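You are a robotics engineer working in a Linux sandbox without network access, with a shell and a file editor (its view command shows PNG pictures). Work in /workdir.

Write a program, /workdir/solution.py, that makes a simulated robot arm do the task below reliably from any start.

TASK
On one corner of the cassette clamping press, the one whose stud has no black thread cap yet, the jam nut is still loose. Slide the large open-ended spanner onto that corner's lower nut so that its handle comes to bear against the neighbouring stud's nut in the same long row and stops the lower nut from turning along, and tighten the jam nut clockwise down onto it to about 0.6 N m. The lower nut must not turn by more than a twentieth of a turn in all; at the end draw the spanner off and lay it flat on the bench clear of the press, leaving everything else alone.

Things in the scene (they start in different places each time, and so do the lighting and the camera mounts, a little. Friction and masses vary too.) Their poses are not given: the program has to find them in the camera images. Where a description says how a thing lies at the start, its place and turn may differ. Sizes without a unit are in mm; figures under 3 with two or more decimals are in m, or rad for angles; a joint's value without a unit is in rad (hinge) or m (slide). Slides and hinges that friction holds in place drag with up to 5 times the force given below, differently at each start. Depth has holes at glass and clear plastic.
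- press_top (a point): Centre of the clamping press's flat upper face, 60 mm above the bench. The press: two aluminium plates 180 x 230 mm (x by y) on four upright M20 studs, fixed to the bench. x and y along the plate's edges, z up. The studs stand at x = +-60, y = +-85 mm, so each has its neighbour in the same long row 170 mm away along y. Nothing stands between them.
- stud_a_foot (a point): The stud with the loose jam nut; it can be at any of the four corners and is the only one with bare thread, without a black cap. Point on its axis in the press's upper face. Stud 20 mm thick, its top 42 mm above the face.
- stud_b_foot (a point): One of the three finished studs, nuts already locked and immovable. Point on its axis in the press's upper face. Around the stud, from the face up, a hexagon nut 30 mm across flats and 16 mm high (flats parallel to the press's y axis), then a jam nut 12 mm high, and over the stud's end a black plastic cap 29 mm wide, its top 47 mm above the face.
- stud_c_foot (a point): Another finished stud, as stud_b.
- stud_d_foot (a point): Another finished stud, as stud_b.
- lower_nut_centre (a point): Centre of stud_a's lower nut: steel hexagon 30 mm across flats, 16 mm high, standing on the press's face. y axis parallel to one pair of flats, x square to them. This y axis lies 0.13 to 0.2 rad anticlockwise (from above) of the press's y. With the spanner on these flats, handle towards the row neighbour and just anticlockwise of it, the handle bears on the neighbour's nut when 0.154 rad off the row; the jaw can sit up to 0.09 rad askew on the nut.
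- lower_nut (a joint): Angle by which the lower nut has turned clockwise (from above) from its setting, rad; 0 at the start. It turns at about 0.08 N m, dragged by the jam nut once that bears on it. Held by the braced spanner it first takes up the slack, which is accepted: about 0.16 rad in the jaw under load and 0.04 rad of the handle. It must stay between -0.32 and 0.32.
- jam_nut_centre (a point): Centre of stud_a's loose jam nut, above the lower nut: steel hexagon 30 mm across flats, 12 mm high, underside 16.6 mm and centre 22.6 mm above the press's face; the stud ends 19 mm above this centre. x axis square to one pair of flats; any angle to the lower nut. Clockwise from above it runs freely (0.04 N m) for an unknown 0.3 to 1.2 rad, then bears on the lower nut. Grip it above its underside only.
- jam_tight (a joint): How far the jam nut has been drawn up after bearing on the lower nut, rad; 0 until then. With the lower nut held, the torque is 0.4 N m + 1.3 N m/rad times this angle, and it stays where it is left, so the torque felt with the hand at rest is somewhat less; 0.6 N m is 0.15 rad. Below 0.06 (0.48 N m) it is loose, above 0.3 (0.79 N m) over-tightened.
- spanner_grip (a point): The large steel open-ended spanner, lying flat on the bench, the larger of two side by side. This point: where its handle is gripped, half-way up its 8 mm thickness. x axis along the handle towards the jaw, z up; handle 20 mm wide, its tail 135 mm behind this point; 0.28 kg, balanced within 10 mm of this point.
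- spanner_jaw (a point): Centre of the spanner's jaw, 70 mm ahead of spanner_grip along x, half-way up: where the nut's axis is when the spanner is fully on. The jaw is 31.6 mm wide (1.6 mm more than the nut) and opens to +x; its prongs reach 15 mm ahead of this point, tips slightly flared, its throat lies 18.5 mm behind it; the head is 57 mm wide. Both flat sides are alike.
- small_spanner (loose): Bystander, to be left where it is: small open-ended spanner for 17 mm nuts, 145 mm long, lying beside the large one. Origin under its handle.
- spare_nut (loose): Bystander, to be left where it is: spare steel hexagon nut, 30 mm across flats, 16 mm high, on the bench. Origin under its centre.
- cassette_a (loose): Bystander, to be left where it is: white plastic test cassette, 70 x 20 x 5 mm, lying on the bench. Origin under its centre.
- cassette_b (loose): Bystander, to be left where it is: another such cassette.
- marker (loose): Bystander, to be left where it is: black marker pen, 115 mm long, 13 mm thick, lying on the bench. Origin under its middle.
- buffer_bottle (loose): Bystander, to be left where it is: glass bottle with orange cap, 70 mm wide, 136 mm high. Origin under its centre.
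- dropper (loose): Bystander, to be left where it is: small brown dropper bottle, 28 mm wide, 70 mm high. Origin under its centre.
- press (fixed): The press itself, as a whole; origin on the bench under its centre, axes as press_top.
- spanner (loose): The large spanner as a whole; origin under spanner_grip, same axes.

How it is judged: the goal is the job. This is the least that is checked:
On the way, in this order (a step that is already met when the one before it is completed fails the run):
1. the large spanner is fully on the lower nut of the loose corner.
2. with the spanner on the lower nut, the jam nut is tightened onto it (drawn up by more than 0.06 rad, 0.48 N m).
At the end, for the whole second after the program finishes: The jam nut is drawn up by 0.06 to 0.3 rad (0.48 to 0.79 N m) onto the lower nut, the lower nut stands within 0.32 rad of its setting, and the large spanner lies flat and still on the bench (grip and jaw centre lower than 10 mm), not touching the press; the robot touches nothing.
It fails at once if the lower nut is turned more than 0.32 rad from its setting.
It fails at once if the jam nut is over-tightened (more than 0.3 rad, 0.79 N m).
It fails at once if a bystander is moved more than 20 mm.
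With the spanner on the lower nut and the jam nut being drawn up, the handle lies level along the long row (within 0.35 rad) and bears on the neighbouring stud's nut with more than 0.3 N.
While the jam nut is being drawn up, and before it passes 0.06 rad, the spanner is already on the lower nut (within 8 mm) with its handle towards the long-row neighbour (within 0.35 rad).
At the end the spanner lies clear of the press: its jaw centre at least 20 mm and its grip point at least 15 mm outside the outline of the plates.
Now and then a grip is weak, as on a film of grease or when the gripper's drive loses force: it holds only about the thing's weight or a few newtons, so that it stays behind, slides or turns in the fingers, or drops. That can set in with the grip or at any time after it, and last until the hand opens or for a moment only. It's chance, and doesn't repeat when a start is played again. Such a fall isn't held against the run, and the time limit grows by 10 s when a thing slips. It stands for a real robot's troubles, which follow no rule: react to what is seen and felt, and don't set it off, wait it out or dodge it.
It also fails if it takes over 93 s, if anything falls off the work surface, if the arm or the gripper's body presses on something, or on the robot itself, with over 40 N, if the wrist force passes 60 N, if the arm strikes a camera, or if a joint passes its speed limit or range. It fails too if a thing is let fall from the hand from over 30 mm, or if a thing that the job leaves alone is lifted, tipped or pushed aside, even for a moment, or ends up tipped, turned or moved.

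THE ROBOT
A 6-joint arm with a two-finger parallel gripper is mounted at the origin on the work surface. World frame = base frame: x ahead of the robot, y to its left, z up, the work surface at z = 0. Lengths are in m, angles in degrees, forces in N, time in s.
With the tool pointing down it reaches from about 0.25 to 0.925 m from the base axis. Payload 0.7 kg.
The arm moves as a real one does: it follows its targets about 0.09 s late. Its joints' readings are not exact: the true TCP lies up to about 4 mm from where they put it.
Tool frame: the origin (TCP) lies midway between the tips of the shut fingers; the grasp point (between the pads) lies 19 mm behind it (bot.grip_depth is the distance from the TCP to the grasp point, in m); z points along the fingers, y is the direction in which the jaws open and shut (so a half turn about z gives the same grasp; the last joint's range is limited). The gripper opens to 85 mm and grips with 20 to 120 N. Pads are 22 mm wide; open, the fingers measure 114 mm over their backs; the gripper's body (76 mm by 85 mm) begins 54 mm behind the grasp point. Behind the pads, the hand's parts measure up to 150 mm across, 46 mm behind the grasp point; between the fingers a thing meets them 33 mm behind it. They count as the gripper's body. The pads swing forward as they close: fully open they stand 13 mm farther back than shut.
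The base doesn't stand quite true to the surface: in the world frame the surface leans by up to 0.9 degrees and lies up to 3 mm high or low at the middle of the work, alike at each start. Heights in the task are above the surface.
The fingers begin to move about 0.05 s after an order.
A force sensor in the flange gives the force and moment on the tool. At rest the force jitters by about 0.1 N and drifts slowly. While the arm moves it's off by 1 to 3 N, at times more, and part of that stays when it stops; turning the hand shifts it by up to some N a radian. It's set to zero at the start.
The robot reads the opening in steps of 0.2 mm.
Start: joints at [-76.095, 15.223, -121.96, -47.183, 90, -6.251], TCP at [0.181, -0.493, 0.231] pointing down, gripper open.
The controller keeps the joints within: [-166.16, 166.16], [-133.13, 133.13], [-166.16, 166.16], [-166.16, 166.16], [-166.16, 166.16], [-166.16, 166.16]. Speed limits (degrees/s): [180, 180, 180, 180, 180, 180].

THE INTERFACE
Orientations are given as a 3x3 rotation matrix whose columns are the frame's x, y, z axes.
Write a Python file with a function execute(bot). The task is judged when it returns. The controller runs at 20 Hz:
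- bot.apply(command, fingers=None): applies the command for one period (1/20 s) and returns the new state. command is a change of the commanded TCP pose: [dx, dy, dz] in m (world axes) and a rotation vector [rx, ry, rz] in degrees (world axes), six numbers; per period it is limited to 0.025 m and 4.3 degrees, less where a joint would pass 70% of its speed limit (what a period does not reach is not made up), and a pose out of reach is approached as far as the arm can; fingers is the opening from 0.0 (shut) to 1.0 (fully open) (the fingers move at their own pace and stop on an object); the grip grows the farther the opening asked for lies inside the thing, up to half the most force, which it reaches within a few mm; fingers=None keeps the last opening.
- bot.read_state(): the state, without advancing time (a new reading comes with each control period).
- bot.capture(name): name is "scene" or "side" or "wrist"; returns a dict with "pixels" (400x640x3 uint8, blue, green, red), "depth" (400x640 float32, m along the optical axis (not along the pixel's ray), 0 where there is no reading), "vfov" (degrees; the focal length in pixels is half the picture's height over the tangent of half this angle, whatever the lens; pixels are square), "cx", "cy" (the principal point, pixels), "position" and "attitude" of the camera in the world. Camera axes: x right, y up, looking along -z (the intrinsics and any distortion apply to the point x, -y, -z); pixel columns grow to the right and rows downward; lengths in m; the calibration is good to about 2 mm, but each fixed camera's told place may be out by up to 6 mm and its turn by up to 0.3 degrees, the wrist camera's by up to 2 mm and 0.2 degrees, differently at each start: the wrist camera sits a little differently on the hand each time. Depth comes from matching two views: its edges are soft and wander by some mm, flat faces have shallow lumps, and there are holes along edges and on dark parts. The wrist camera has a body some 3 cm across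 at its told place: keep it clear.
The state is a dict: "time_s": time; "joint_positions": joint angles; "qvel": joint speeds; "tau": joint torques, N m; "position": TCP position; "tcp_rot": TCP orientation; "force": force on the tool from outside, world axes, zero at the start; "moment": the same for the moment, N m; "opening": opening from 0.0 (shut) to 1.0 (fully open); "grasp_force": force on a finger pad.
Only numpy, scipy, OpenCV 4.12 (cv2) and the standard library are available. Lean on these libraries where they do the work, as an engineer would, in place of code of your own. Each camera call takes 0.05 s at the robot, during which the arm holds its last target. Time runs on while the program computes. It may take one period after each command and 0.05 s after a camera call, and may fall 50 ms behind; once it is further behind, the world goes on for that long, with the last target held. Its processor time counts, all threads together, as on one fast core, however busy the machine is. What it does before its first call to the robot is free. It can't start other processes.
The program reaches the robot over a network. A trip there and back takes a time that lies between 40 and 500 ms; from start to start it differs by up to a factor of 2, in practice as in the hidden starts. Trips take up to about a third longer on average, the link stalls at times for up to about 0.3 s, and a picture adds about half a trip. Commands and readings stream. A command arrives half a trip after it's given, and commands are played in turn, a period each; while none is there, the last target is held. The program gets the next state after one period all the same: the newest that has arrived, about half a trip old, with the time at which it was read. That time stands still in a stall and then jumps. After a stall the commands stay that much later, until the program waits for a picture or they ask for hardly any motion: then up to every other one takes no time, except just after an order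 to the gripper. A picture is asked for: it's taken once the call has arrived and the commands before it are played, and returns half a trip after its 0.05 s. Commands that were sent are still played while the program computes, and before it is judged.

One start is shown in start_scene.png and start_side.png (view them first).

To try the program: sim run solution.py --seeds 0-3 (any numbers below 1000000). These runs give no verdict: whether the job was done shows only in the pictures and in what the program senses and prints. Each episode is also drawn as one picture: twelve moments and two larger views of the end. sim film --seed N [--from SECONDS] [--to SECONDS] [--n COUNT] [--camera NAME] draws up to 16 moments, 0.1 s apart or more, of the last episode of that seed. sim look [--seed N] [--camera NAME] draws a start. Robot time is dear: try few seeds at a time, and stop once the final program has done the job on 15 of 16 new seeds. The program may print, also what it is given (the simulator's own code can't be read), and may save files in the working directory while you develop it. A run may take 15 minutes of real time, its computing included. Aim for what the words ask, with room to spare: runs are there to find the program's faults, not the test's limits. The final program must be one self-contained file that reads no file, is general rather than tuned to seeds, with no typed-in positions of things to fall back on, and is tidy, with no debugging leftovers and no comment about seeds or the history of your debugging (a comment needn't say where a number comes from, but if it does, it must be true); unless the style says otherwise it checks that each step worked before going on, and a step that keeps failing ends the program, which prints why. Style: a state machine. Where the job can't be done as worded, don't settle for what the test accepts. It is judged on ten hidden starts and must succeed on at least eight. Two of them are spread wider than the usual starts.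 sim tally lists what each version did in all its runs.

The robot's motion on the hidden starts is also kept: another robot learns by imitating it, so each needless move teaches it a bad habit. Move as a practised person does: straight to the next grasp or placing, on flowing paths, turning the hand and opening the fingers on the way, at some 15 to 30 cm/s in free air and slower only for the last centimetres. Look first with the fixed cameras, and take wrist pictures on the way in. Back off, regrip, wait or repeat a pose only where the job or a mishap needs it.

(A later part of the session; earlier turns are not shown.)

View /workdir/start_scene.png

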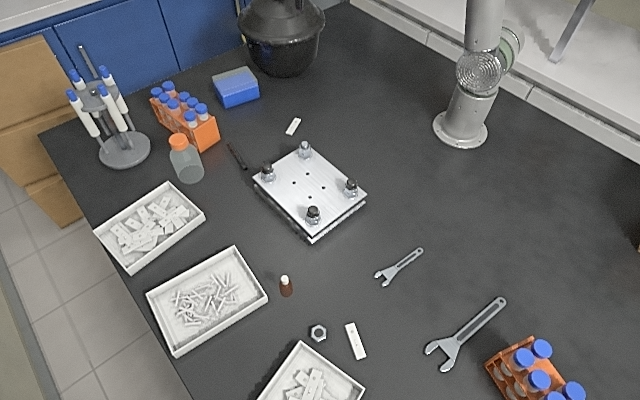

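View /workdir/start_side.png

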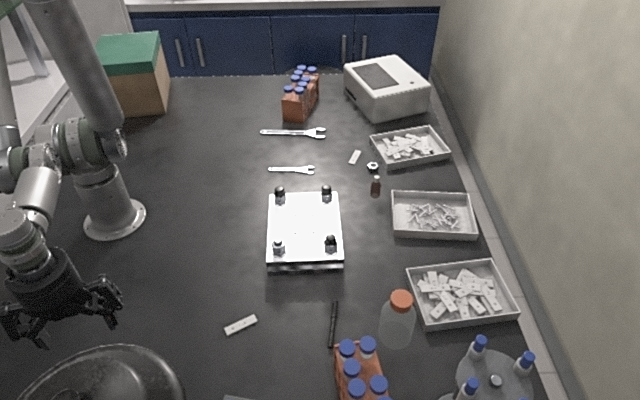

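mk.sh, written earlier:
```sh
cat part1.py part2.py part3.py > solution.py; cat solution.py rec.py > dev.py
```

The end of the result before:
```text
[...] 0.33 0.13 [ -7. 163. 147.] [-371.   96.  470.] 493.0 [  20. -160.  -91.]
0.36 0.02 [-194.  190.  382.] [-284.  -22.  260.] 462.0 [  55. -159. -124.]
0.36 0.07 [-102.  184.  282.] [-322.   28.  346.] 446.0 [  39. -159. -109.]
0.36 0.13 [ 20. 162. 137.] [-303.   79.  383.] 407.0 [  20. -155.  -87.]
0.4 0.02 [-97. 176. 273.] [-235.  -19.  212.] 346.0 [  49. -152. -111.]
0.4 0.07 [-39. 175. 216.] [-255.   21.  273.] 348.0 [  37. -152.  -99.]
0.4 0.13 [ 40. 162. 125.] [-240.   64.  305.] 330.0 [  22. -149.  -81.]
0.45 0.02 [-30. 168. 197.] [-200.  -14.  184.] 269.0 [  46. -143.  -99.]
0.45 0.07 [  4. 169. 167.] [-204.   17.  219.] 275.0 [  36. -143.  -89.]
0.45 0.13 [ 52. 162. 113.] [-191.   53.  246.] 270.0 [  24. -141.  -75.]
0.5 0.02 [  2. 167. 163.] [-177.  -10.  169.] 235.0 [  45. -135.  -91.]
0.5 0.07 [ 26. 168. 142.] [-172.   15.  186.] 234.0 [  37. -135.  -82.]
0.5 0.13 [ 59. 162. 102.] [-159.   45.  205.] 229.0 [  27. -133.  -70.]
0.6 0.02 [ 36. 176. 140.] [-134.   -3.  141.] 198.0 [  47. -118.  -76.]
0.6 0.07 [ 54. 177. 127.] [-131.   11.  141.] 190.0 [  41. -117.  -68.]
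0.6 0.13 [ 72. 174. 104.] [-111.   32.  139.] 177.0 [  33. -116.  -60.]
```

```bash
cd /workdir && cat part3.py
```

```bash
cd /workdir && cat part1.py part2.py; cat mk.sh rec.py a7.py
```

```text


# ---------------------------------------------------------------- the arm

FULL_GAP = 85 * MM
FAST = 0.28                                 # m/s in free air
TURN_RATE = np.radians(78)
TILT_RATE = np.radians(25)                  # tilting about the TCP swings the whole arm
WRIST_RATE = np.radians(110)                # of the last joint
WRIST_LIMIT = np.radians(162)
WRIST_OFFSET = 57 * MM                      # of the tool from the arm's plane
SENSOR_ARM = 0.2                            # from the force sensor to the finger tips
START_SAG = np.array([0.1, -0.2, 0.5]) * MM     # the first reading is this short of the target


class Mishap(Exception):
    """A motion was cut short by something that the program can recover from."""


def coordinates(tool, near_yaw):
    """A tool pose as (x, y, z, two tilt angles, yaw), the yaw taken nearest to `near_yaw`."""
    upright = tool @ DOWN
    tilt = np.cross([0, 0, 1], upright[:3, 2]) / np.sinc(lean(upright) / np.pi)
    yaw = heading(twist([0, 0, 0, *-tilt]) @ upright)
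    return np.r_[tool[:3, 3], tilt[:2], near_yaw + wrap(yaw - near_yaw)]


def tool_pose(q):
    return twist([*q[:5], 0]) @ turn(q[5]) @ DOWN


def arm_azimuth(q):
    return np.arctan2(q[1], q[0]) - np.arcsin(WRIST_OFFSET / max(np.hypot(q[0], q[1]), 0.1))


def wrist_angle(q):
    """The last joint's angle for a tool that points about straight down."""
    return arm_azimuth(q) - q[5]


def reachable(tool):
    """Coordinates of a tool pose with the yaw that the last joint's range allows."""
    return coordinates(tool, arm_azimuth(tool[:3, 3]))


def off_path(point, path):
    """The vector from a point to the nearest place on a polyline."""
    starts, spans = path[:-1], np.diff(path, axis=0)
    shares = np.clip(((point - starts) * spans).sum(1) / ((spans ** 2).sum(1) + 1e-12), 0, 1)
    gaps = starts + shares[:, None] * spans - point
    return gaps[np.argmin(norm(gaps, axis=1))]


def tip_force(wrench):
    """The force at the finger tips; its level part is read from the moments, which are quieter."""
    return np.array([-wrench[4] / SENSOR_ARM, wrench[3] / SENSOR_ARM, wrench[2]])


def yielding(force, band):
    """How far to give way in one period to the part of a force that exceeds `band`."""
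    return np.clip(0.03 * (force - np.clip(force, -band, band)), -0.3, 0.3) * MM


class Arm:
    """Streams smooth motions to the robot and keeps track of what it feels."""

    def __init__(self, bot):
        self.bot = bot
        self.state = bot.read_state()
        self.q = reachable(shift(*START_SAG) @ self.measured)     # the pose it should have
        self.trim = np.zeros(3)                 # added to that position to overcome joint friction
        self.velocity = np.zeros(6)             # per period
        self.gap = FULL_GAP                     # the commanded opening
        self.holding = False
        self.taken_at = None                    # where the TCP was on gripping, until it has left
        self.last_held = None                   # the tool's pose when the pads last pressed
        self.recent = [self.reading()]

    @property
    def measured(self):
        return rigid(self.state["tcp_rot"], self.state["position"])

    @property
    def tool(self):
        return tool_pose(self.q)

    @property
    def opening(self):
        return self.state["opening"] * FULL_GAP

    def reading(self):
        return np.r_[self.state["force"], self.state["moment"]]

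    def wrench(self, periods):
        return np.mean(self.recent[-periods:], axis=0)

    def twisting(self, wrench):
        """The torque with which the hand turns something clockwise about the tool's axis."""
        return -wrench[3:] @ self.tool[:3, 2]

    def step(self, q, trim=0.0):
        """One control period towards the coordinates `q`."""
        trim = 0.5 * (self.trim + trim)
        spin = Rotation.from_matrix(tool_pose(q)[:3, :3] @ self.tool[:3, :3].T)
        command = np.r_[q[:3] - self.q[:3] + trim - self.trim, spin.as_rotvec(degrees=True)]
        before, self.state = self.state["time_s"], self.bot.apply(command, self.gap / FULL_GAP)
        self.velocity, self.q, self.trim = q - self.q, np.array(q), trim
        if self.state["time_s"] > before:
            self.recent = self.recent[-19:] + [self.reading()]
        if self.holding:
            self.watch_grip()

    def watch_grip(self):
        """Stop if the spanner is gone, or if the grip weakens while it is hardly off its place."""
        pressing = self.state["grasp_force"]
        if pressing > 2:
            self.last_held = self.measured
        if self.taken_at is not None and norm(self.state["position"] - self.taken_at) > 20 * MM:
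            self.taken_at = None
        gone = self.opening < 12 * MM
        if gone or (pressing < 35 and self.taken_at is not None):
            self.holding = False
            for _ in range(4):
                self.step(self.q + 0.55 * self.velocity)
            raise Mishap("the spanner slipped" if gone else "the grip is weak")

    def wait(self, seconds):
        """Stand still until readings have come in for so long, also through a stall of the link."""
        until = self.state["time_s"] + seconds - PERIOD / 2
        self.wait_for(lambda: self.state["time_s"] > until, seconds + 1.0)

    def wait_for(self, condition, seconds):
        for _ in range(round(seconds / PERIOD)):
            if condition():
                return True
            self.step(self.q)
        return condition()

    def plan(self, legs, blend):
        """Samples of a path through (coordinates, speed) legs, its corners and ends rounded."""
        marks, times = [self.q], [0.0]
        for q, speed in legs:
            change = q - marks[-1]
            durations = (norm(change[:3]) / speed + norm(change[3:5]) / TILT_RATE,
                         norm(change[3:]) / TURN_RATE,
                         abs(wrist_angle(q) - wrist_angle(marks[-1])) / WRIST_RATE)
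            times.append(times[-1] + max(*durations, 1e-6))
            marks.append(q)
        window = np.hanning(round(blend / PERIOD) + 1)[1:-1]
        clock = np.arange(2 - len(window), times[-1] / PERIOD + len(window)) * PERIOD
        tracks = [np.interp(clock, times, track) for track in np.transpose(marks)]
        return np.column_stack([np.convolve(track, window / window.sum(), "valid") for track in tracks])

    def travel(self, legs, blend=0.5):
        """Move through free air."""
        self.recent = self.recent[-2:]
        for q in self.plan(legs, blend):
            self.step(q)
            if norm(self.wrench(2)[:3] - self.wrench(12)[:3]) > 12:
                self.give_way()
                raise Mishap("the hand ran into something")

    def guide(self, legs, limit, settle=0.0, give=None, zero=None):
        """Move near contact, steering back to the path; False if a force over `limit` stopped it.

        At the end the arm gets up to `settle` seconds to arrive. Along the direction `give`
        the path yields to what is felt. Forces count from `zero`, by default the present reading.
        """
        path = np.vstack([self.q, self.plan(legs, 0.35)])
        self.recent = self.recent[-3:]
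        zero, drift = self.wrench(3) if zero is None else zero, np.zeros(6)
        for index in range(1, len(path) + round(settle / PERIOD)):
            felt = self.wrench(2) - zero
            if norm(felt[:3]) > limit:
                self.give_way()
                return False
            if give is not None:
                drift[:3] += give * yielding(tip_force(felt) @ give, 1.0)
            if norm(self.velocity[3:]) > 0.01:
                zero = self.wrench(4)           # turning the hand shifts the sensor's zero
            position = self.state["position"] - drift[:3]
            remaining = path[-1, :3] - position
            if index >= len(path) and norm(remaining) < 0.8 * MM:
                break
            error = off_path(position, path[:, :3]) if index < len(path) + 2 else remaining
            self.step(path[min(index, len(path) - 1)] + drift, np.clip(0.45 * error, -MM, MM))
        return True

    def capture(self):
        """A wrist picture; the stop also serves to notice commands that were not reached."""
        def astray():
            error = coordinates(self.measured, self.q[5]) - self.q
            return norm(error[:3]) > 3.5 * MM or norm(error[3:]) > 0.012

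        shot = self.bot.capture("wrist")
        self.state = self.bot.read_state()
        if not self.wait_for(lambda: not astray(), 1.0):
            self.q = coordinates(self.measured, self.q[5])
        return shot

    def give_way(self):
        """Take the target back to where the hand was when it met resistance."""
        start, stop = self.q, coordinates(self.measured, self.q[5])
        change = stop - start
        steps = 2 + int(norm(change[:3]) / 0.012 + norm(change[3:5]) / 0.025 + abs(change[5]) / 0.06)
        for share in np.r_[np.linspace(0, 1, steps + 1)[1:], 1, 1]:
            self.step(start + share * change)

    def grip(self, gap):
        """Close towards `gap` until the fingers stop; returns the opening reached."""
        before, closing, self.gap = self.opening, gap < self.gap, gap
        if closing:
            self.wait_for(lambda: self.opening < before - 0.5 * MM, 1.0)
        openings = []
        while len(openings) < 3 or (np.ptp(openings[-3:]) > 0.3 * MM and len(openings) < 30):
            self.wait(PERIOD)
            openings.append(self.opening)
        return self.opening

    def release(self, gap):
        before, self.gap, self.holding = self.opening, gap, False
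        if not self.wait_for(lambda: self.opening > min(before + 8 * MM, gap - 2 * MM), 2.0):
            raise Abort("the fingers do not open")


# ---------------------------------------------------------------- the job

HANDLE_GAP = 38 * MM                        # opening for taking the 20 mm handle
NUT_GAP = 50 * MM                           # opening for taking the 30 mm nut
TIP_CLEARANCE = 1.8 * MM                    # finger tips above the spanner's underside
BEARING_ANGLE = 0.154                       # handle off the row when it touches the neighbour
SLIDE_ANGLE = 0.175                         # ... and while it slides past
SLIDE_HEIGHT = 3.5 * MM                     # spanner above the press's face while it slides
STAND_OFF = 34 * MM                         # jaw centre short of the nut, prongs clear of it
ASKEW = 0.12                                # a spanner tipped further in the fingers is regripped
TORQUE = 0.61
TORQUE_ONSET = 0.4                          # the jam nut starts to draw up
TORQUE_SLOPE = 1.3                          # N m/rad from there on
CREEP_SLOPE = 0.12                          # N m/rad by which the sensor's zero may follow the hand
LONGEST_TURN = 1.75                         # free run, slack and drawing up together

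SPANNER_POINTS = np.array([(x, 0, 0) for x in range(-135, 60, 24)] + [(85, 22, 0), (85, -22, 0)]) * MM
# The hand, opened for the handle, widens in steps: (above its tips, half length, |y| from, to), mm.
HAND_STEPS = [(1.5, 13, 14, 30), (16, 15, 0, 38), (36, 21, 0, 58), (66, 44, 0, 66)]
HAND_POINTS = np.array([(0, 0, 0), (0, 25, 0), (0, -25, 0)]) * MM


class Job:
    """The state machine: each state is a method that does one step and returns the next.

    survey > reach > take > bring > slide_on > reach_nut > tighten
           > reach > take > draw_off > lay_down > withdraw
    A state whose check fails goes back to an earlier one, or to recover or search.
    """

    ATTEMPTS = 5                            # failures of one state that end the job

    def __init__(self, bot):
        self.bot = bot
        self.arm = Arm(bot)
        self.told_mount = self.mount = None     # the wrist camera in the tool frame
        self.map = self.bench = self.press = self.spanner = None
        self.loose = None                   # index of the stud with the loose jam nut
        self.flats = None                   # angle of the jam nut's flats in the nut frame
        self.hold = None                    # the spanner's pose in the tool frame while gripped
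        self.hold_known = True
        self.grip_offset = 0.0              # where along the handle the fingers have room
        self.unloaded = None                # the wrench felt just before gripping the handle
        self.searches = 0
        self.step_name = None
        self.failures = Counter()
        self.torque = 0.0                   # the most that the jam nut has been given
        self.tightened = False

    def run(self):
        state = self.survey
        while state:
            self.step_name = state.__name__
            self.report(self.step_name)
            try:
                state = state()
            except Mishap as mishap:
                state = self.retry(str(mishap), self.recover)

    def report(self, text):
        print(f"{self.arm.state['time_s']:5.1f} s  {text}")

    def retry(self, trouble, state):
        """Count a failure of the present state and carry on with `state`."""
        self.failures[self.step_name] += 1
        if self.failures[self.step_name] >= self.ATTEMPTS:
            raise Abort(f"the step '{self.step_name}' keeps failing: {trouble}")
        self.report(trouble)
        return state

    # ---- geometry

    @property
    def nut(self):
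        """Foot of the loose stud, x pointing along the long row away from its neighbour."""
        stud = STUDS[self.loose]
        return self.press @ shift(*stud) @ turn(np.sign(stud[1]) * np.pi / 2)

    def on_nut(self, angle, back=0.0, lift=0.0):
        """The spanner's pose with its handle `angle` off the row, drawn `back` and lifted."""
        return self.nut @ turn(angle) @ shift(-JAW - back, 0, HALF_THICK + lift)

    def seat(self, spanner):
        """How a spanner lies to the nut: (angle off the row, back, sideways, lift, lean)."""
        local = inv(self.nut) @ spanner
        jaw = (turn(-heading(local)) @ local @ shift(JAW))[:3, 3]
        return heading(local), -jaw[0], jaw[1], jaw[2] - HALF_THICK, lean(local)

    def engaged(self, spanner, depth=STAND_OFF - 8 * MM):
        """Whether the jaw is around the lower nut, at most `depth` short of fully on."""
        angle, back, side, lift, tilt = self.seat(spanner)
        return (0.1 < angle < 0.35 and -5 * MM < back < depth and abs(side) < 5 * MM
                and lift < 9 * MM and tilt < 0.15)

    def grasp_pose(self, spanner):
        """The tool on the handle, the way round that takes the least turning from here on.

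        Camera over the jaw is preferred, since it then sees the jaw while the spanner is held.
        """
        def turning(spin):
            grasp = wrist_angle(reachable(spanner @ spin))
            at_nut = wrist_angle(reachable(self.on_nut(SLIDE_ANGLE) @ spin))
            now = abs(grasp - wrist_angle(self.arm.q))
            total = now if self.tightened else 0.5 * now + abs(at_nut - grasp)
< truncated lines 330-489 >
...   views = [View(self.bot.capture(name)) for name in ("scene", "side")]
        wrist = View(self.bot.capture("wrist"))
        tool = self.arm.measured
        self.told_mount = inv(tool) @ wrist.camera
        self.mount = shift(*-mount_error(wrist, tool)) @ self.told_mount

        frames = [view.fit_plane(np.eye(4)) for view in views]
        self.bench = frames[0]
        self.map = BenchMap(views, frames, ceiling=tool[2, 3])
        heights = self.map.heights[0]
        rough = press_candidates(heights)
        if not rough:
            return self.retry("the press is not to be seen", self.survey)
        presses = [view.fit(press_shape(), frame @ rough[0], view.render_plane(frame),
                            [10 * MM, 10 * MM, 5 * MM, 0, 0, 0.05], (2, 2, 2, 1, 1))
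                   for view, frame in zip(views, frames)]
        self.press, self.loose = presses[0], bare_stud(views, presses)

        heights = np.where(np.isnan(heights), self.map.heights[1], heights)
        evidence = np.nan_to_num(np.clip((heights - 4.5 * MM) / (3 * MM), -1, 1)) * (heights < 16 * MM)
        place = spanner_candidates(evidence, 1)[0] @ shift(z=HALF_THICK)
        self.spanner = views[0].fit(SPANNER, self.bench @ place, views[0].render_plane(self.bench),
                                    [10 * MM, 10 * MM, 0, 0, 0, 0.1], (2, 2, 1, 1))
        return self.reach

    def reach(self):
        """Go above the spanner's handle and look at it closely."""
        arm, guess = self.arm, self.spanner
        arm.gap = HANDLE_GAP
        local = inv(self.bench) @ guess
        on_press = self.engaged(guess)
        above = self.bench @ flattened(local, local[2, 3] + (50 if on_press else 85) * MM)
        goal = reachable(self.grasp_pose(above))
        if on_press and norm(goal[:2] - arm.q[:2]) < 0.1:
            arm.travel([(np.r_[arm.q[:2], goal[2], arm.q[3:]], FAST), (goal, FAST)], blend=0.4)
        else:
            arm.travel(self.route(goal))
        view = self.look()
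        if local[2, 3] > 20 * MM:
            self.see_press(view, guess)
        if not self.see_spanner(view):
            return self.retry("the spanner is not where it was expected", self.search)
        if self.tightened and self.laid_down(view):
            return None
        moved = inv(guess) @ self.spanner
        if (norm(moved[:2, 3]) > 30 * MM or abs(heading(moved)) > 0.3
                or abs(wrist_angle(goal) - heading(moved)) > WRIST_LIMIT):
            return self.retry("the spanner lies elsewhere", self.reach)
        self.grip_offset = self.room_for_hand(view)
        return self.take

    def take(self):
        """Go down on the handle and grip it."""
        arm = self.arm
        tool = self.spanner @ shift(self.grip_offset or 0, 0, TIP_CLEARANCE - HALF_THICK) @ DOWN
        if tool[:3, 0] @ arm.tool[:3, 0] < 0:
            tool = tool @ turn(np.pi)
        speeds = (0.02, 0.02, 0.02) if self.grip_offset is None else (0.2, 0.12, 0.035)
        path = [coordinates(tool @ shift(z=-height * MM), arm.q[5]) for height in (40, 9, 0)]
        if not arm.guide(list(zip(path, speeds)), limit=10, settle=0.5):
            return self.retry("the fingers met something on the way down", self.reach)
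        self.unloaded = arm.wrench(3)
        if not 15 * MM < arm.grip(0.0) < 22.5 * MM:
            arm.release(HANDLE_GAP)
            return self.retry("the fingers did not close on the handle", self.reach)
        self.hold = inv(arm.measured) @ self.spanner
        self.hold[1, 3] = 0.0                   # closing centres the handle
        self.hold_known = arm.holding = True
        arm.taken_at = arm.state["position"]
        if self.engaged(self.spanner):
            return self.draw_off if self.tightened else self.slide_on
        return self.bring if self.held_for_sliding() and not self.tightened else self.lay_down

    def bring(self):
        """Carry the spanner to the press, look at both together and lower it in line with the nut."""
        above = self.on_nut(SLIDE_ANGLE + 0.035, STAND_OFF + 6 * MM, 72 * MM)
        self.arm.travel(self.route(self.tool_for(above), lift=30 * MM))
        view = self.look()
        seen = self.see_press(view, view.tool @ self.hold)
        self.see_hold(view)
        if not self.held_for_sliding():
            return self.retry("the spanner has shifted in the fingers", self.lay_down)
        if not seen:
            return self.retry("the press is not where it was expected", self.bring)
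        legs = [(self.on_nut(SLIDE_ANGLE + 0.035, STAND_OFF + 4 * MM, 50 * MM), 0.18),
                (self.on_nut(SLIDE_ANGLE + 0.012, STAND_OFF, 13 * MM), 0.12),
                (self.on_nut(SLIDE_ANGLE, STAND_OFF - 4 * MM, SLIDE_HEIGHT), 0.03)]
        if not self.arm.guide([(self.tool_for(pose), speed) for pose, speed in legs], limit=10, settle=0.7):
            raise Mishap("the spanner met something on the way down")
        return self.slide_on

    def slide_on(self):
        """Slide the jaw onto the lower nut, lay the handle to the neighbour and let go."""
        arm = self.arm
        angle, _, _, lift, _ = self.seat(arm.tool @ self.hold)
        home = self.on_nut(min(angle, SLIDE_ANGLE), 0, np.clip(lift, 0, SLIDE_HEIGHT))
        if not arm.guide([(self.tool_for(home), 0.02)], limit=12, give=home[:3, 1]):
            self.report("the spanner stopped early")
        _, back, side, _, _ = self.seat(arm.tool @ self.hold)
        self.spanner = self.on_nut(BEARING_ANGLE - 0.002, back) @ shift(y=side)
        arm.guide([(self.tool_for(self.spanner), 0.015)], limit=7, settle=0.2)
        arm.release(NUT_GAP)
        self.hold = None
        return self.reach_nut

    def nut_grasp(self, angle, height):
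        """The tool on the jam nut's axis, its tips `height` above the press's face."""
        tool = self.nut @ turn(angle) @ shift(z=height - tip_setback(30 * MM)) @ DOWN
        return coordinates(tool, self.arm.q[5])

    def reach_nut(self):
        """Go above the jam nut, check that the spanner is fully on, and see how the flats stand."""
        arm = self.arm
        arm.gap = NUT_GAP
        over = self.nut_grasp(0, 48 * MM)
        wrist = np.clip(wrist_angle(np.r_[over[:5], arm.q[5]]) - 0.2,
                        np.pi / 3 - WRIST_LIMIT, WRIST_LIMIT - LONGEST_TURN)
        over[5] = arm_azimuth(over) - wrist
        arm.travel([(np.r_[arm.q[:2], over[2] - 12 * MM, arm.q[3:]], 0.2), (over, 0.2)], blend=0.4)
        view = self.look()
        self.see_press(view, self.spanner)
        if not self.see_spanner(view) or not self.engaged(self.spanner, 3 * MM):
            return self.retry("the spanner is not fully on", self.reach)
        self.flats = self.see_jam_nut(view)
        return self.tighten

    def tighten(self):
        """Grip the jam nut by its flats and turn it clockwise up to the torque."""
        arm = self.arm
        now = heading(inv(self.nut) @ arm.tool)
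        angle = now + (self.flats + np.pi / 2 - now) % (np.pi / 3)
        legs = [(self.nut_grasp(angle, 30 * MM), 0.12), (self.nut_grasp(angle, JAM_UNDERSIDE + 2.5 * MM), 0.05)]
        if not arm.guide(legs, limit=10, settle=0.8):
            return self.retry("the fingers met something on the way to the jam nut", self.reach_nut)
        zero = arm.wrench(3)
        width = arm.grip(15 * MM)
        if not 25 * MM < width < 30.5 * MM:
            arm.release(NUT_GAP)
            return self.retry("the fingers did not close on the jam nut's flats", self.reach_nut)
        peak = self.turn_nut(zero, width)
        arm.release(NUT_GAP)
        for _ in range(3):
            arm.wait(PERIOD)
        self.torque = max(self.torque, peak - arm.twisting(arm.wrench(3) - zero))
        if self.torque < TORQUE - 0.07:
            return self.retry(f"the jam nut has had only {self.torque:.2f} N m", self.reach_nut)
        self.report(f"the jam nut is tightened to {self.torque:.2f} N m")
        self.tightened = True
        return self.reach

    def turn_nut(self, zero, width):
        """Turn the gripped nut, yielding sideways to its axis; returns the highest torque read.

        The sensor's zero creeps as the hand turns. While the nut runs freely its drag is
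        constant, so any slow change of the reading is taken for that creep. The target never
        leads the hand by more than the angle that is surely still needed, so late readings
        cannot cause over-tightening.
        """
        arm = self.arm
        start, rate, peak, creep, drags = arm.q.copy(), 0.0, 0.0, 0.0, []

        def lead():
            return coordinates(arm.measured, arm.q[5])[5] - arm.q[5]

        while start[5] - arm.q[5] < LONGEST_TURN and wrist_angle(arm.q) < WRIST_LIMIT:
            felt = arm.wrench(2) - zero
            reading = arm.twisting(felt)
            peak, turned = max(peak, reading), start[5] - arm.q[5] - lead()
            if 0.03 < turned < 0.2:
                drags.append(reading)
            elif drags and np.median(drags) < 0.25 and abs(reading - creep - np.median(drags)) < 0.05:
                step = CREEP_SLOPE * rate * PERIOD
                creep += np.clip(reading - creep - np.median(drags), -step, step)
            torque = reading - creep
            left = (TORQUE - max(torque, self.torque, TORQUE_ONSET)) / TORQUE_SLOPE - lead()
            if (torque > TORQUE_ONSET and left < 0) or abs(arm.opening - width) > 2.5 * MM:
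                break
            top = 0.25 if max(peak - creep, self.torque) > 0.3 else 0.65
            rate = min(rate + 0.15, top, max(left + 0.02, 0) / PERIOD)
            moved = np.clip(arm.q[:3] - start[:3] + yielding(tip_force(felt), 4.0), -5 * MM, 5 * MM)
            arm.step(np.r_[start[:3] + moved, start[3:5], arm.q[5] - rate * PERIOD])
        for _ in range(20):
            arm.step(arm.q)
            peak = max(peak, arm.twisting(arm.wrench(2) - zero))
            if lead() < 0.008:
                break
        return peak

    def draw_off(self):
        """Pull the spanner straight back off the nut, ease it off the neighbour, and check it."""
        arm = self.arm
        angle, back, _, _, _ = self.seat(self.spanner)
        free = self.spanner @ shift(back - STAND_OFF + 8 * MM, 0, 2 * MM)
        clear = self.on_nut(angle + 0.035, STAND_OFF + 2 * MM, 5 * MM)
        legs = [(self.tool_for(free), 0.04), (self.tool_for(clear), 0.05)]
        if not arm.guide(legs, limit=40, give=free[:3, 1], zero=self.unloaded):
            self.report("the spanner sticks")
        view = self.look()
        seen = self.see_hold(view)
        spanner = view.tool @ self.hold
        if seen and not self.engaged(spanner) and self.seat(spanner)[3] > 2 * MM:
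            return self.lay_down
        arm.release(HANDLE_GAP)
        if seen and self.hold[0, 0] > 0:
            self.spanner = spanner
        self.hold = None
        return self.retry("the spanner did not come along", self.reach)

    def lay_down(self):
        """Lay the spanner flat on the nearest free part of the bench."""
        arm = self.arm
        turns = [change for change in sorted(np.radians(np.arange(-180, 181, 15)), key=abs)
                 if abs(wrist_angle(arm.q) - change) < WRIST_LIMIT - 0.5]
        place = self.bench @ self.map.free_place(inv(self.bench) @ arm.tool @ self.hold, turns[:13])
        arm.travel(self.route(self.laying(place, (45 if self.hold_known else 140) * MM), lift=20 * MM))
        view = self.look()
        self.see_hold(view)
        place = view.bench @ flattened(inv(view.bench) @ place, HALF_THICK)
        if self.held_square():
            arm.guide([(self.laying(place, 8 * MM), 0.14), (self.laying(place, 0), 0.025)],
                      limit=7, settle=0.2)
        else:
            arm.guide([(self.laying(place, 0, tipped), 0.05) for tipped in np.linspace(1, 0, 6)], limit=20)
        arm.release(HANDLE_GAP)
        self.spanner, self.hold = place, None
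        return self.withdraw if self.tightened else self.reach

    def laying(self, place, height, tipped=1.0):
        """The tool's coordinates with the spanner's lowest end `height` above its `place`.

        A spanner that hangs askew is laid flat by pivoting it in the fingers about its low
        end, as `tipped` goes from 1 to 0.
        """
        pitch = 0.0 if self.held_square() else np.arcsin(self.hold[2, 0])
        low_end = shift((85 if pitch > 0 else -135) * MM)

        def tool(angle):
            pivot = low_end @ twist([0, 0, 0, 0, angle, 0]) @ inv(low_end)
            return place @ shift(z=height) @ pivot @ inv(self.hold)

        return reachable(rigid(tool(pitch)[:3, :3], tool(pitch * tipped)[:3, 3]))

    def withdraw(self):
        """Lift the hand away and check that the spanner lies flat and clear of the press."""
        self.arm.travel([(self.arm.q + [0, 0, 90 * MM, 0, 0, 0], 0.22)])
        view = self.look()
        if not self.see_spanner(view) or not self.laid_down(view):
            return self.retry("the spanner does not lie flat and clear of the press", self.reach)
        return None

    def recover(self):
        """After a slip or a knock, find out whether and how the spanner is still in the hand."""
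        arm = self.arm
        if self.hold is None:
            arm.travel([(arm.q + [0, 0, 30 * MM, 0, 0, 0], 0.15)])
            return self.reach
        gripped = arm.grip(0.0) > 4 * MM
        if arm.taken_at is not None:            # it has not come away: set it back and start over
            if gripped:
                arm.guide([(np.r_[arm.q[:2], arm.taken_at[2] + 2 * MM, arm.q[3:]], 0.04)], limit=7)
            arm.release(HANDLE_GAP)
        elif gripped:
            arm.guide([(arm.q + [0, 0, 25 * MM, 0, 0, 0], 0.08)], limit=15)
            self.see_hold(self.look())
            arm.holding = arm.opening > 14 * MM
            return self.bring if self.held_for_sliding() and not self.tightened else self.lay_down
        else:
            lost = arm.last_held @ self.hold
            over_press = np.all(abs((inv(self.press) @ lost)[:2, 3]) < PLATE)
            support = self.press if over_press else self.bench
            self.spanner = support @ flattened(inv(support) @ lost, HALF_THICK)
            arm.release(HANDLE_GAP)
            self.see_spanner(self.look())
        self.hold = None
        return self.reach

    def search(self):
        """Look for a lost spanner from high up, ever further around where it was last."""
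        self.searches += 1
        local = inv(self.bench) @ self.arm.tool @ DOWN
        high = self.bench @ flattened(local, 0.12 + 0.1 * min(self.searches, 3)) @ DOWN
        self.arm.travel([(coordinates(high, self.arm.q[5]), FAST)])
        if not self.see_spanner(self.look()):
            return self.retry("the spanner is not to be seen", self.search)
        self.searches = 0
        return self.reach


def execute(bot):
    job = Job(bot)
    try:
        job.run()
        job.report("done")
    except Abort as reason:
        job.report(f"giving up: {reason}")
```

```text
"""Tighten the press's loose jam nut while the large spanner holds the lower nut.

The fixed cameras give a first map of the bench. Every pose that the hand acts on is then
refined by fitting a rendered model to the wrist camera's depth picture. The job itself is
the state machine in Job. Poses are 4x4 matrices; lengths are in m and angles in rad.
"""
from collections import Counter

import cv2
import numpy as np
from numpy.linalg import inv, norm
from scipy.spatial.transform import Rotation
from scipy.stats import siegelslopes

cv2.setNumThreads(1)

MM = 1e-3
PERIOD = 0.05


class Abort(Exception):
    """The job cannot go on; the message says why."""


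# ---------------------------------------------------------------- poses

def shift(x=0.0, y=0.0, z=0.0):
    pose = np.eye(4)
    pose[:3, 3] = x, y, z
    return pose


def rigid(rotation, position=(0, 0, 0)):
    pose = shift(*position)
    pose[:3, :3] = rotation
    return pose


def twist(vector):
    """Pose from a translation and a rotation vector."""
    return rigid(cv2.Rodrigues(np.array(vector[3:], float))[0], vector[:3])


def turn(angle):
    return twist([0, 0, 0, 0, 0, angle])


def carry(pose, points):
    return np.asarray(points) @ pose[:3, :3].T + pose[:3, 3]


def heading(pose):
    return np.arctan2(pose[1, 0], pose[0, 0])


def lean(pose):
    """Angle between a pose's z axis and that of the frame it is given in."""
    return np.arccos(np.clip(pose[2, 2], -1, 1))


def wrap(angle, period=2 * np.pi):
    return (angle + period / 2) % period - period / 2


def flattened(pose, z):
    """The level pose at height z with the same place and heading."""
    return shift(pose[0, 3], pose[1, 3], z) @ turn(heading(pose))


DOWN = np.diag([1.0, -1.0, -1.0, 1.0])      # an upright frame -> the tool pointing down in it


# ---------------------------------------------------------------- shapes

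class Prism:
    """Convex upright prism, given in mm by its anticlockwise outline and two heights."""

    def __init__(self, outline, low, high):
        xy = np.array(outline, float) * MM
        edges = np.roll(xy, -1, axis=0) - xy
        sides = np.c_[edges[:, 1], -edges[:, 0]] / norm(edges, axis=1)[:, None]
        self.outline = xy
        self.normals = np.r_[np.c_[sides, np.zeros(len(xy))], [[0, 0, 1], [0, 0, -1]]]
        self.offsets = np.r_[(sides * xy).sum(1), high * MM, -low * MM]
        self.corners = np.array([[x, y, z * MM] for x, y in xy for z in (low, high)])


def box(x0, x1, y0, y1, low, high):
    return Prism([(x0, y0), (x1, y0), (x1, y1), (x0, y1)], low, high)


def column(centre, width, low, high, sides=12, angle=0.0):
    """Regular prism, `width` across flats, with one flat square to the direction `angle`."""
    around = angle + (np.arange(sides) + 0.5) * 2 * np.pi / sides
    radius = width / 2 / np.cos(np.pi / sides)
    return Prism(np.asarray(centre) / MM + radius * np.c_[np.cos(around), np.sin(around)], low, high)


PRESS_HEIGHT = 60 * MM
PLATE = np.array([90, 115]) * MM            # half sizes
STUDS = np.array([(60, 85), (-60, 85), (-60, -85), (60, -85)]) * MM
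CAP_TOP = 47 * MM
LOWER_NUT_ANGLE = 0.165                     # middle of its range
JAM_UNDERSIDE = 16.6 * MM
JAM_NUT = [column((0, 0), 30, 16.6, 28.6, 6)]

JAW = 70 * MM                               # jaw centre ahead of the grip point
HALF_THICK = 4 * MM
PRONG = [(51.5, 15.8), (79, 15.8), (85, 17.5), (85, 21), (78.5, 26), (69.5, 28.5), (57, 28.3),
         (51.5, 25.5)]
SPANNER = [Prism([(-135, -4), (-130, -9), (-125, -10), (17.5, -10), (17.5, 10), (-125, 10),
                  (-130, 9), (-135, 4)], -4, 4),
           Prism([(17.5, -10), (51.5, -25.5), (51.5, 25.5), (17.5, 10)], -4, 4),
           Prism(PRONG, -4, 4),
           Prism([(x, -y) for x, y in reversed(PRONG)], -4, 4)]
PRONGS = SPANNER[2:]


def press_shape(loose=None, jam_width=30.5):
    """The press about the centre of its upper face; `loose` is the index of the bare stud.

    The jam nuts stand at unknown angles, so they are drawn round.
    """
    shape = [box(-90, 90, -115, 115, -60, -1.5), box(-88.5, 88.5, -113.5, 113.5, -2, 0)]
    for index, stud in enumerate(STUDS):
        if index == loose:
            shape += [column(stud, 30, 0, 16, 6, LOWER_NUT_ANGLE), column(stud, jam_width, 16, 28.6),
                      column(stud, 19, 28, 42)]
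        else:
            shape += [column(stud, 30, 0, 16, 6), column(stud, 30.5, 16, 29),
                      column(stud, 24, 28, 44), column(stud, 20, 44, 46.7)]
    return shape


def tip_setback(gap):
    """How far the finger tips stand behind the TCP when the pads are `gap` apart."""
    return 56.9 * MM - np.sqrt((57.15 * MM) ** 2 - (gap / 2 - 5.4 * MM) ** 2)


def hand_shape(gap):
    """A hull of the fingers in the tool frame, for blanking them out of wrist pictures."""
    half, tip = gap / 2 / MM, -tip_setback(gap) / MM
    return [box(-11, 11, half, half + 9, tip - 40, tip),
            box(-11, 11, -half - 9, -half, tip - 40, tip),
            box(-14, 14, half + 3, half + 17, -70, tip - 16),
            box(-14, 14, -half - 17, -half - 3, -70, tip - 16),
            box(-18, 18, half + 2, half + 45, -75, tip - 39),
            box(-18, 18, -half - 45, -half - 2, -75, tip - 39),
            box(-19, 19, -60, 60, -95, -66)]


# ---------------------------------------------------------------- depth pictures

class View:
    """A depth picture with its camera, able to render shapes and to fit them to itself."""

    BLUR = 1.25         # softness of the sensor's depth edges, pixels
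    WANDER = 0.8        # how far those edges stray, pixels

    def __init__(self, shot):
        self.depth = shot["depth"].copy()
        self.grey = cv2.cvtColor(shot["pixels"], cv2.COLOR_BGR2GRAY)
        self.camera = rigid(shot["attitude"], shot["position"])
        rows, cols = self.depth.shape
        self.focal = rows / 2 / np.tan(np.radians(shot["vfov"]) / 2)
        self.centre = np.array([shot["cx"], shot["cy"]])
        self.u = ((np.arange(cols) - shot["cx"]) / self.focal).astype(np.float32)
        self.v = ((shot["cy"] - np.arange(rows)) / self.focal).astype(np.float32)

    def points(self, frame, stride=1, where=True):
        """The valid readings as points in `frame`."""
        depth = (self.depth * where)[::stride, ::stride]
        rows, cols = np.nonzero(depth)
        rays = np.c_[self.u[cols * stride], self.v[rows * stride], -np.ones(len(rows))]
        return carry(inv(frame) @ self.camera, rays * depth[rows, cols, None])

    def sharp(self):
        """Pixels that are neither on a depth edge nor next to a large hole, where readings smear."""
        holes = cv2.morphologyEx(np.uint8(self.depth == 0), cv2.MORPH_OPEN, np.ones((7, 7), np.uint8))
        kernel = np.ones((5, 5), np.uint8)
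        span = cv2.dilate(self.depth, kernel) - cv2.erode(self.depth + (self.depth == 0), kernel)
        return (span < 8 * MM) & (cv2.dilate(holes, kernel, iterations=2) == 0)

    def project(self, pose, points):
        local = carry(inv(self.camera) @ pose, points)
        return self.centre + self.focal * local[:, :2] * [1, -1] / np.maximum(-local[:, 2:], 0.01)

    def window(self, shape, pose, margin, stride=1):
        """Rows and columns of the picture around a shape."""
        pixels = self.project(pose, np.vstack([prism.corners for prism in shape]))
        size = self.depth.shape[::-1]
        low = np.clip(pixels.min(0) - margin, 0, size).astype(int)
        high = np.clip(pixels.max(0) + margin, 0, size).astype(int)
        return np.s_[low[1]:high[1]:stride, low[0]:high[0]:stride]

    def render(self, shape, pose, window=np.s_[:, :]):
        """Inverse depth of a shape, 0 where the rays miss it."""
        u, v = self.u[window[1]], self.v[window[0]]
        image = np.zeros((len(v), len(u)), np.float32)
        eye, seen = inv(pose) @ self.camera, inv(self.camera) @ pose
        for prism in shape:
            corners = carry(seen, prism.corners)
            rays = corners[:, :2] / np.maximum(-corners[:, 2:], 0.01)
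            cols = slice(*np.searchsorted(u, [rays[:, 0].min(), rays[:, 0].max()]))
            rows = slice(*np.searchsorted(-v, [-rays[:, 1].max(), -rays[:, 1].min()]))
            reach = prism.offsets - prism.normals @ eye[:3, 3]
            a, b, c = (prism.normals @ eye[:3, :3] / reach[:, None]).T.astype(np.float32)
            faces = np.outer(a, u[cols])[:, None] + (np.outer(b, v[rows]) - c[:, None])[:, :, None]
            enter = faces[reach < 0].min(0, initial=1e3)
            leave = faces[reach > 0].max(0, initial=0)
            image[rows, cols] = np.maximum(image[rows, cols], enter * (enter > leave))
        return image

    def render_plane(self, pose):
        eye = inv(pose) @ self.camera
        a, b, c = (-eye[2, :3] / eye[2, 3]).astype(np.float32)
        return np.maximum(a * self.u + b * self.v[:, None] - c, 0.2)

    def blank(self, shape, pose):
        covered = np.uint8(self.render(shape, pose) > 0)
        self.depth[cv2.dilate(covered, np.ones((11, 11), np.uint8)) > 0] = 0

    def fit_plane(self, pose):
        """Refine a roughly known plane (z = 0 of `pose`); unchanged if little of it shows."""
        points = self.points(pose, 4)
        points = points[(abs(points[:, 2]) < 15 * MM) & (norm(points[:, :2], axis=1) < 1.0)]
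        if len(points) < 1500:
            return pose
        basis = np.c_[points[:, :2], np.ones(len(points))]
        error = abs(points[:, 2] - np.median(points[:, 2]))
        for _ in range(5):
            near = error <= 2.5 * np.median(error)
            plane = np.linalg.lstsq(basis[near], points[near, 2], rcond=None)[0]
            error = abs(basis @ plane - points[:, 2])
        return pose @ twist([0, 0, plane[2], plane[1], -plane[0], 0])

    def fit(self, shape, pose, behind, spread, strides=(4, 4, 4, 4, 2, 2, 2, 1)):
        """Move a shape until its render, over the inverse depth `behind`, matches the readings.

        Robust Gauss-Newton from coarse to fine. `spread` is the prior deviation of the six
        pose parameters in the shape's frame; those with 0 stay fixed.
        """
        free = np.flatnonzero(spread)
        prior = np.diag(np.asarray(spread, float)[free] ** -2)
        size = max(norm(prism.corners[:, :2], axis=1).max() for prism in shape)
        offset = np.zeros(6)
        for stride in strides:
            now = pose @ twist(offset)
            window = self.window(shape, now, 8 * stride, stride)
            depth = self.depth[window]
            valid = np.float32(depth > 0)
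            if valid.sum() < 30:
                break
            smooth = {1: 0.6, 2: 1.0}.get(stride, 1.5)

            def soften(image):
                return cv2.GaussianBlur(image * valid, (0, 0), smooth)

            def model(vector):
                near = np.maximum(self.render(shape, pose @ twist(vector), window), behind[window])
                return cv2.GaussianBlur(1 / near, (0, 0), self.BLUR / stride)

            distance = norm(now[:3, 3] - self.camera[:3, 3])
            steps = distance / self.focal * stride * np.repeat([1, 1.5 / size], 3)
            expected = model(offset)
            slopes = np.stack([soften(model(offset + np.eye(6)[k] * steps[k])
                                      - model(offset - np.eye(6)[k] * steps[k])) / (2 * steps[k])
                               for k in free], -1).reshape(-1, len(free))
            error = soften(depth - expected).ravel()
            steep = np.hypot(*np.gradient(cv2.GaussianBlur(expected, (0, 0), smooth))).ravel()
            noise = (3 * MM * distance * stride) ** 2 + (steep * self.WANDER) ** 2
            weight = valid.ravel() / (noise + error ** 2 / 4) / 30    # neighbours err together
            weighted = slopes.T * weight
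            offset[free] += np.linalg.solve(weighted @ slopes + prior,
                                            weighted @ error - prior @ offset[free])
        return pose @ twist(offset)

    def agreement(self, shape, pose, behind, least_area):
        """Share of the readings on a shape, away from its edges, that lie on its surface.

        Only the parts that stand out from `behind` count, and they must cover `least_area`.
        """
        near = self.render(shape, pose)
        proud = np.uint8(near * (1 / behind - 5 * MM) > 1)
        inside = (cv2.erode(proud, np.ones((5, 5), np.uint8)) > 0) & (self.depth > 0)
        expected = 1 / near[inside]
        if np.sum((expected / self.focal) ** 2) < least_area:
            return 0.0
        return float(np.mean(abs(expected - self.depth[inside]) < 2.5 * MM))

    def misfit(self, shape, pose, behind, window):
        """Mean depth error in a window, for choosing between shapes."""
        near = np.maximum(self.render(shape, pose, window), behind[window])
        depth = self.depth[window]
        error = abs(cv2.GaussianBlur(1 / near, (0, 0), self.BLUR) - depth)[depth > 0]
        return float(np.minimum(error, 8 * MM).mean()) if error.size else np.inf


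def mount_error(view, tool):
    """Where the wrist camera sees the TCP in the tool frame, judged by the fully open pads."""
    x, y, z = view.points(tool).T / MM
    pads = (z > -46) & (z < -24)
    inner = [y[pads & (abs(x) < 7) & (abs(y - side * 42.7) < 3.5)] for side in (-1, 1)]
    if min(map(len, inner)) < 50:
        raise Abort("the wrist camera does not see the fingers")
    dy = np.mean([np.median(face) for face in inner])
    rim = (abs(y - dy) > 44.3) & (abs(y - dy) < 48)
    front = np.median(x[pads & rim & (abs(x - 11) < 3.5)])
    back = np.median(z[rim & (abs(z + 51) < 3.5) & (x < front - 1.5) & (x > front - 6)])
    return np.nan_to_num([front - 11, dy, back + 50.9]) * MM


# ---------------------------------------------------------------- the bench from above

CELL = 4 * MM
GRID_ORIGIN = np.array([0.0, -0.72])
GRID_SIZE = (360, 232)                      # rows along y, columns along x
CELLS = GRID_ORIGIN + CELL * np.dstack(np.meshgrid(np.arange(GRID_SIZE[1]), np.arange(GRID_SIZE[0])))


def to_cells(xy):
    return (np.asarray(xy)[..., :2] - GRID_ORIGIN) / CELL


def grow(image, radius):
    size = 2 * round(radius / CELL) + 1
    return cv2.dilate(image, cv2.getStructuringElement(cv2.MORPH_ELLIPSE, (size, size)))


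def footprint(shape, pose, origin=GRID_ORIGIN, size=GRID_SIZE):
    image = np.zeros(size, np.uint8)
    for prism in shape:
        outline = (carry(pose, prism.corners[::2])[:, :2] - origin) / CELL
        cv2.fillConvexPoly(image, np.int32(outline * 16), 1, shift=4)
    return image


def spanner_stamp(angle):
    """The spanner's footprint at a heading, with its grip point in the middle cell."""
    return footprint(SPANNER, turn(angle), -44 * CELL, (89, 89))


def height_map(points, ceiling):
    """Highest point below `ceiling` in each cell, NaN where there is none."""
    cols, rows = np.round(to_cells(points)).astype(int).T
    keep = ((cols >= 0) & (cols < GRID_SIZE[1]) & (rows >= 0) & (rows < GRID_SIZE[0])
            & (points[:, 2] > -0.02) & (points[:, 2] < ceiling))
    heights = np.full(GRID_SIZE[0] * GRID_SIZE[1], -1, np.float32)
    np.maximum.at(heights, (rows * GRID_SIZE[1] + cols)[keep], np.float32(points[keep, 2]))
    return np.where(heights > -1, heights, np.nan).reshape(GRID_SIZE)


def press_candidates(heights):
    """Rough poses (bench frame) of patches with the press's height and size, best first."""
    level = np.uint8((heights > PRESS_HEIGHT - 6 * MM) & (heights < PRESS_HEIGHT + 55 * MM))
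    level = cv2.morphologyEx(level, cv2.MORPH_CLOSE, np.ones((2, 2)))
    level = cv2.morphologyEx(level, cv2.MORPH_OPEN, np.ones((5, 5)))
    found = []
    for contour in cv2.findContours(level, cv2.RETR_EXTERNAL, cv2.CHAIN_APPROX_SIMPLE)[0]:
        centre, sides, angle = cv2.minAreaRect(contour)
        error = norm(np.sort(sides) * CELL - 2 * PLATE)
        angle = wrap(np.radians(angle + 90 * (sides[0] > sides[1])), np.pi)
        if error < 50 * MM:
            place = GRID_ORIGIN + CELL * (np.array(centre) - 1)
            found.append((error, shift(*place, PRESS_HEIGHT) @ turn(angle)))
    return [pose for _, pose in sorted(found, key=lambda item: item[0])]


def spanner_candidates(evidence, count):
    """Places and headings at which the spanner's outline best matches `evidence` (-1..1)."""
    x, y, width, height = cv2.boundingRect(np.uint8(evidence != 0))
    crop = np.float32(evidence[y:y + height, x:x + width])
    found = []
    for angle in np.radians(np.arange(0, 360, 6)) if crop.size else ():
        inside = spanner_stamp(angle)
        around = grow(inside, 12 * MM) - inside
        kernel = np.float32(inside / inside.sum() - around / around.sum())
        scores = cv2.filter2D(crop, -1, kernel, borderType=cv2.BORDER_CONSTANT)
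        _, score, _, (col, row) = cv2.minMaxLoc(scores)
        found.append((score, angle, CELLS[y + row, x + col]))
    best = []
    for _, angle, place in sorted(found, key=lambda item: -item[0]):
        if len(best) < count and all(abs(wrap(angle - heading(other))) > 0.3 for other in best):
            best.append(shift(*place) @ turn(angle))
    return best


class BenchMap:
    """What stands on the bench, in the bench frame, as the fixed cameras saw it at the start."""

    def __init__(self, views, frames, ceiling):
        self.ceiling = ceiling
        self.heights = maps = [height_map(view.points(frame), ceiling) for view, frame in zip(views, frames)]
        tall = np.fmax(*maps)
        self.taken = cv2.morphologyEx(np.uint8(np.isnan(tall)), cv2.MORPH_OPEN, np.ones((3, 3)))
        for view, frame, heights in zip(views, frames, maps):
            pixels = view.project(frame, np.c_[CELLS.reshape(-1, 2), np.zeros(heights.size)])
            grey = cv2.remap(cv2.GaussianBlur(view.grey, (0, 0), 1),
                             np.float32(pixels).reshape(*GRID_SIZE, 2), None, cv2.INTER_LINEAR)
            usual = np.float32(cv2.medianBlur(grey, 15))
            self.taken |= (abs(grey - usual) > 15 + 0.15 * usual) & (heights < 15 * MM)
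        self.taken |= cv2.medianBlur(np.nan_to_num(np.fmin(*maps)), 3) > 7 * MM
        self.taken |= grow(np.uint8(cv2.medianBlur(np.nan_to_num(tall), 3) > 40 * MM), 25 * MM)
        self.skyline = grow(np.nan_to_num(tall), 30 * MM)
        self.clutter = grow(np.nan_to_num(np.fmin(*maps)), 8 * MM)

    def cluttered(self, heights):
        """Cells in which something of that height stood already at the start."""
        return (self.clutter > 14 * MM) & (heights < self.clutter + 2 * MM) & (heights < PRESS_HEIGHT)

    def floor(self, points):
        """The least height at which a thing made of `points` passes over the bench safely."""
        cols, rows = np.clip(np.round(to_cells(points)), 0, np.array(GRID_SIZE[::-1]) - 1).astype(int).T
        return min(float(self.skyline[rows, cols].max()) + 25 * MM, self.ceiling)

    def free_place(self, spanner, turns):
        """The free spot for the spanner that takes the least moving and turning to reach."""
        radius = norm(CELLS, axis=2)
        distance = norm(CELLS - spanner[:2, 3], axis=2) + 10 * ((radius < 0.31) | (radius > 0.75))
        options = []
        for change in turns:
            stamp = np.float32(grow(spanner_stamp(heading(spanner) + change), 35 * MM))
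            cost = distance + 0.15 * abs(change) + 10 * (cv2.filter2D(np.float32(self.taken), -1, stamp) > 0.5)
            least, _, (col, row), _ = cv2.minMaxLoc(cost)
            options.append((least, change, CELLS[row, col]))
        cost, change, place = min(options, key=lambda item: item[0])
        if cost > 10:
            raise Abort("there is no free place on the bench for the spanner")
        return shift(*place, HALF_THICK) @ turn(heading(spanner) + change)


def bare_stud(views, presses):
    """Index of the stud whose end is brightest: the other three wear black caps."""
    score = np.zeros(len(STUDS))
    for view, press in zip(views, presses):
        ends = [view.grey[view.render([column(stud, 15, 35, 42)], press) > 0] for stud in STUDS]
        if min(end.size for end in ends):
            score += np.log([np.median(end) + 10 for end in ends])
    return int(np.argmax(score))
cat part1.py part2.py part3.py > solution.py; cat solution.py rec.py > dev.py
cat dev.py inj.py > devinj.py
INSPECT=False

_execute=execute
def execute(bot):
    import pickle,traceback
    log=[];pics=[];notes=[];ref={}
    class B:
        def apply(s,c,f=None):
            if 'inject' in globals(): c,f=inject(ref['job'],c,f,notes)
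            st=bot.apply(c,f); log.append(dict(st,q=ref['job'].arm.q.copy(),f=f)); return st
        def read_state(s): return bot.read_state()
        def capture(s,n):
            c=bot.capture(n); job._n=lambda:len(log); job._id=getattr(job,'_id',int(c['position'][0]*1e6)); pics.append(dict(c,name=n,k=len(log),state=bot.read_state())); return c
    job=ref['job']=Job(B()); rep=job.report
    def report(t):
        extra=''
        if job.spanner is not None and t in('take','slide_on','tighten','reach_nut','draw_off','lay_down','done'):
            S=job.spanner if job.hold is None else job.arm.measured@job.hold
            a=job.seat(S); extra=' seat %.3f back %.1f side %.1f lift %.1f lean %.3f'%(a[0],a[1]*1e3,a[2]*1e3,a[3]*1e3,a[4])
            if job.hold is not None: extra+=' hold %s rev %d pitch %.3f yaw %.3f'%(np.round(job.hold[:3,3]*1e3,1),job.hold[0,0]<0,job.hold[2,0],job.hold[1,0])
        rep(t+extra); notes.append((len(log),t,{k:np.array(v) for k,v in vars(job).items() if k in('press','spanner','hold','bench','loose','mount','told_mount','flats')}))
    job.report=report
    try:
        job.run(); job.report('done')
        if INSPECT:
            job.report('inspect'); a=job.arm
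            g=reachable(job.nut@turn(heading(inv(job.nut)@a.tool))@shift(-.03,0,.052)@DOWN); g[5]=a.q[5]
            a.travel(job.route(g)); v=job.look(); job.see_press(v,job.spanner); f=job.see_jam_nut(v); job.report('jam %.3f -> %.3f'%(job.flats,f))
    except Abort as e: job.report('giving up: %s'%e)
    except Exception: print(traceback.format_exc())
    finally:
        f='/workdir/data/r_%d.pkl'%int(pics[0]['position'][0]*1e6); print(f)
        pickle.dump(dict(log=log,pics=pics,notes=notes),open(f,'wb'))
import sys
exec(open('solution.py').read())
from util import load
np.set_printoptions(precision=2,suppress=True,linewidth=170)
plot=np.full((1000,1700,3),255,np.uint8)
for n,f in enumerate(sys.argv[1:]):
    d=load(f'data/r_{f}.pkl'); L=d['log']; V=np.array([l['qvel'] for l in L]); out=[]
    for (k0,t,_),(k1,_,_) in zip(d['notes'],d['notes'][1:]):
        if k1>k0 and abs(V[k0:k1]).max()>85: i,j=np.unravel_index(abs(V[k0:k1]).argmax(),(k1-k0,6)); out.append('%s J%d %.0f@%.1f'%(t,j+1,V[k0+i,j],L[k0+i]['time_s']))
    print(f,out)
    k1=[x[0] for x in d['notes'] if 'tightened' in x[1]][0]; k0=[x[0] for x in d['notes'] if x[1]=='tighten'][-1]
    S=L[k0:k1]; tq=np.array([-l['moment']@l['tcp_rot'][:,2] for l in S]); tq-=tq[-3:].mean(); yaw=np.unwrap([heading(l['tcp_rot']) for l in S]); gr=np.array([l['grasp_force']>40 for l in S]); g0=np.argmax(gr)
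    pts=np.c_[1650+(yaw[-1]-yaw)*1000,850-tq*1000][g0-6:]; c=[(255,0,0),(0,150,0),(0,0,255),(0,0,0),(200,0,200),(0,160,200),(150,150,0),(120,120,120)][n%8]; cv2.polylines(plot,[np.int32(pts)],False,c,1,cv2.LINE_AA); cv2.putText(plot,f,(60,30+25*n),0,.7,c,2)
for t in np.arange(-.1,.9,.1): cv2.line(plot,(0,int(850-t*1000)),(1700,int(850-t*1000)),(200,200,200)); cv2.putText(plot,'%.1f'%t,(0,int(850-t*1000)),0,.5,(0,0,0))
for a in range(50,1700,100): cv2.line(plot,(a,0),(a,1000),(220,220,220))
cv2.imwrite('m.png',plot)
```

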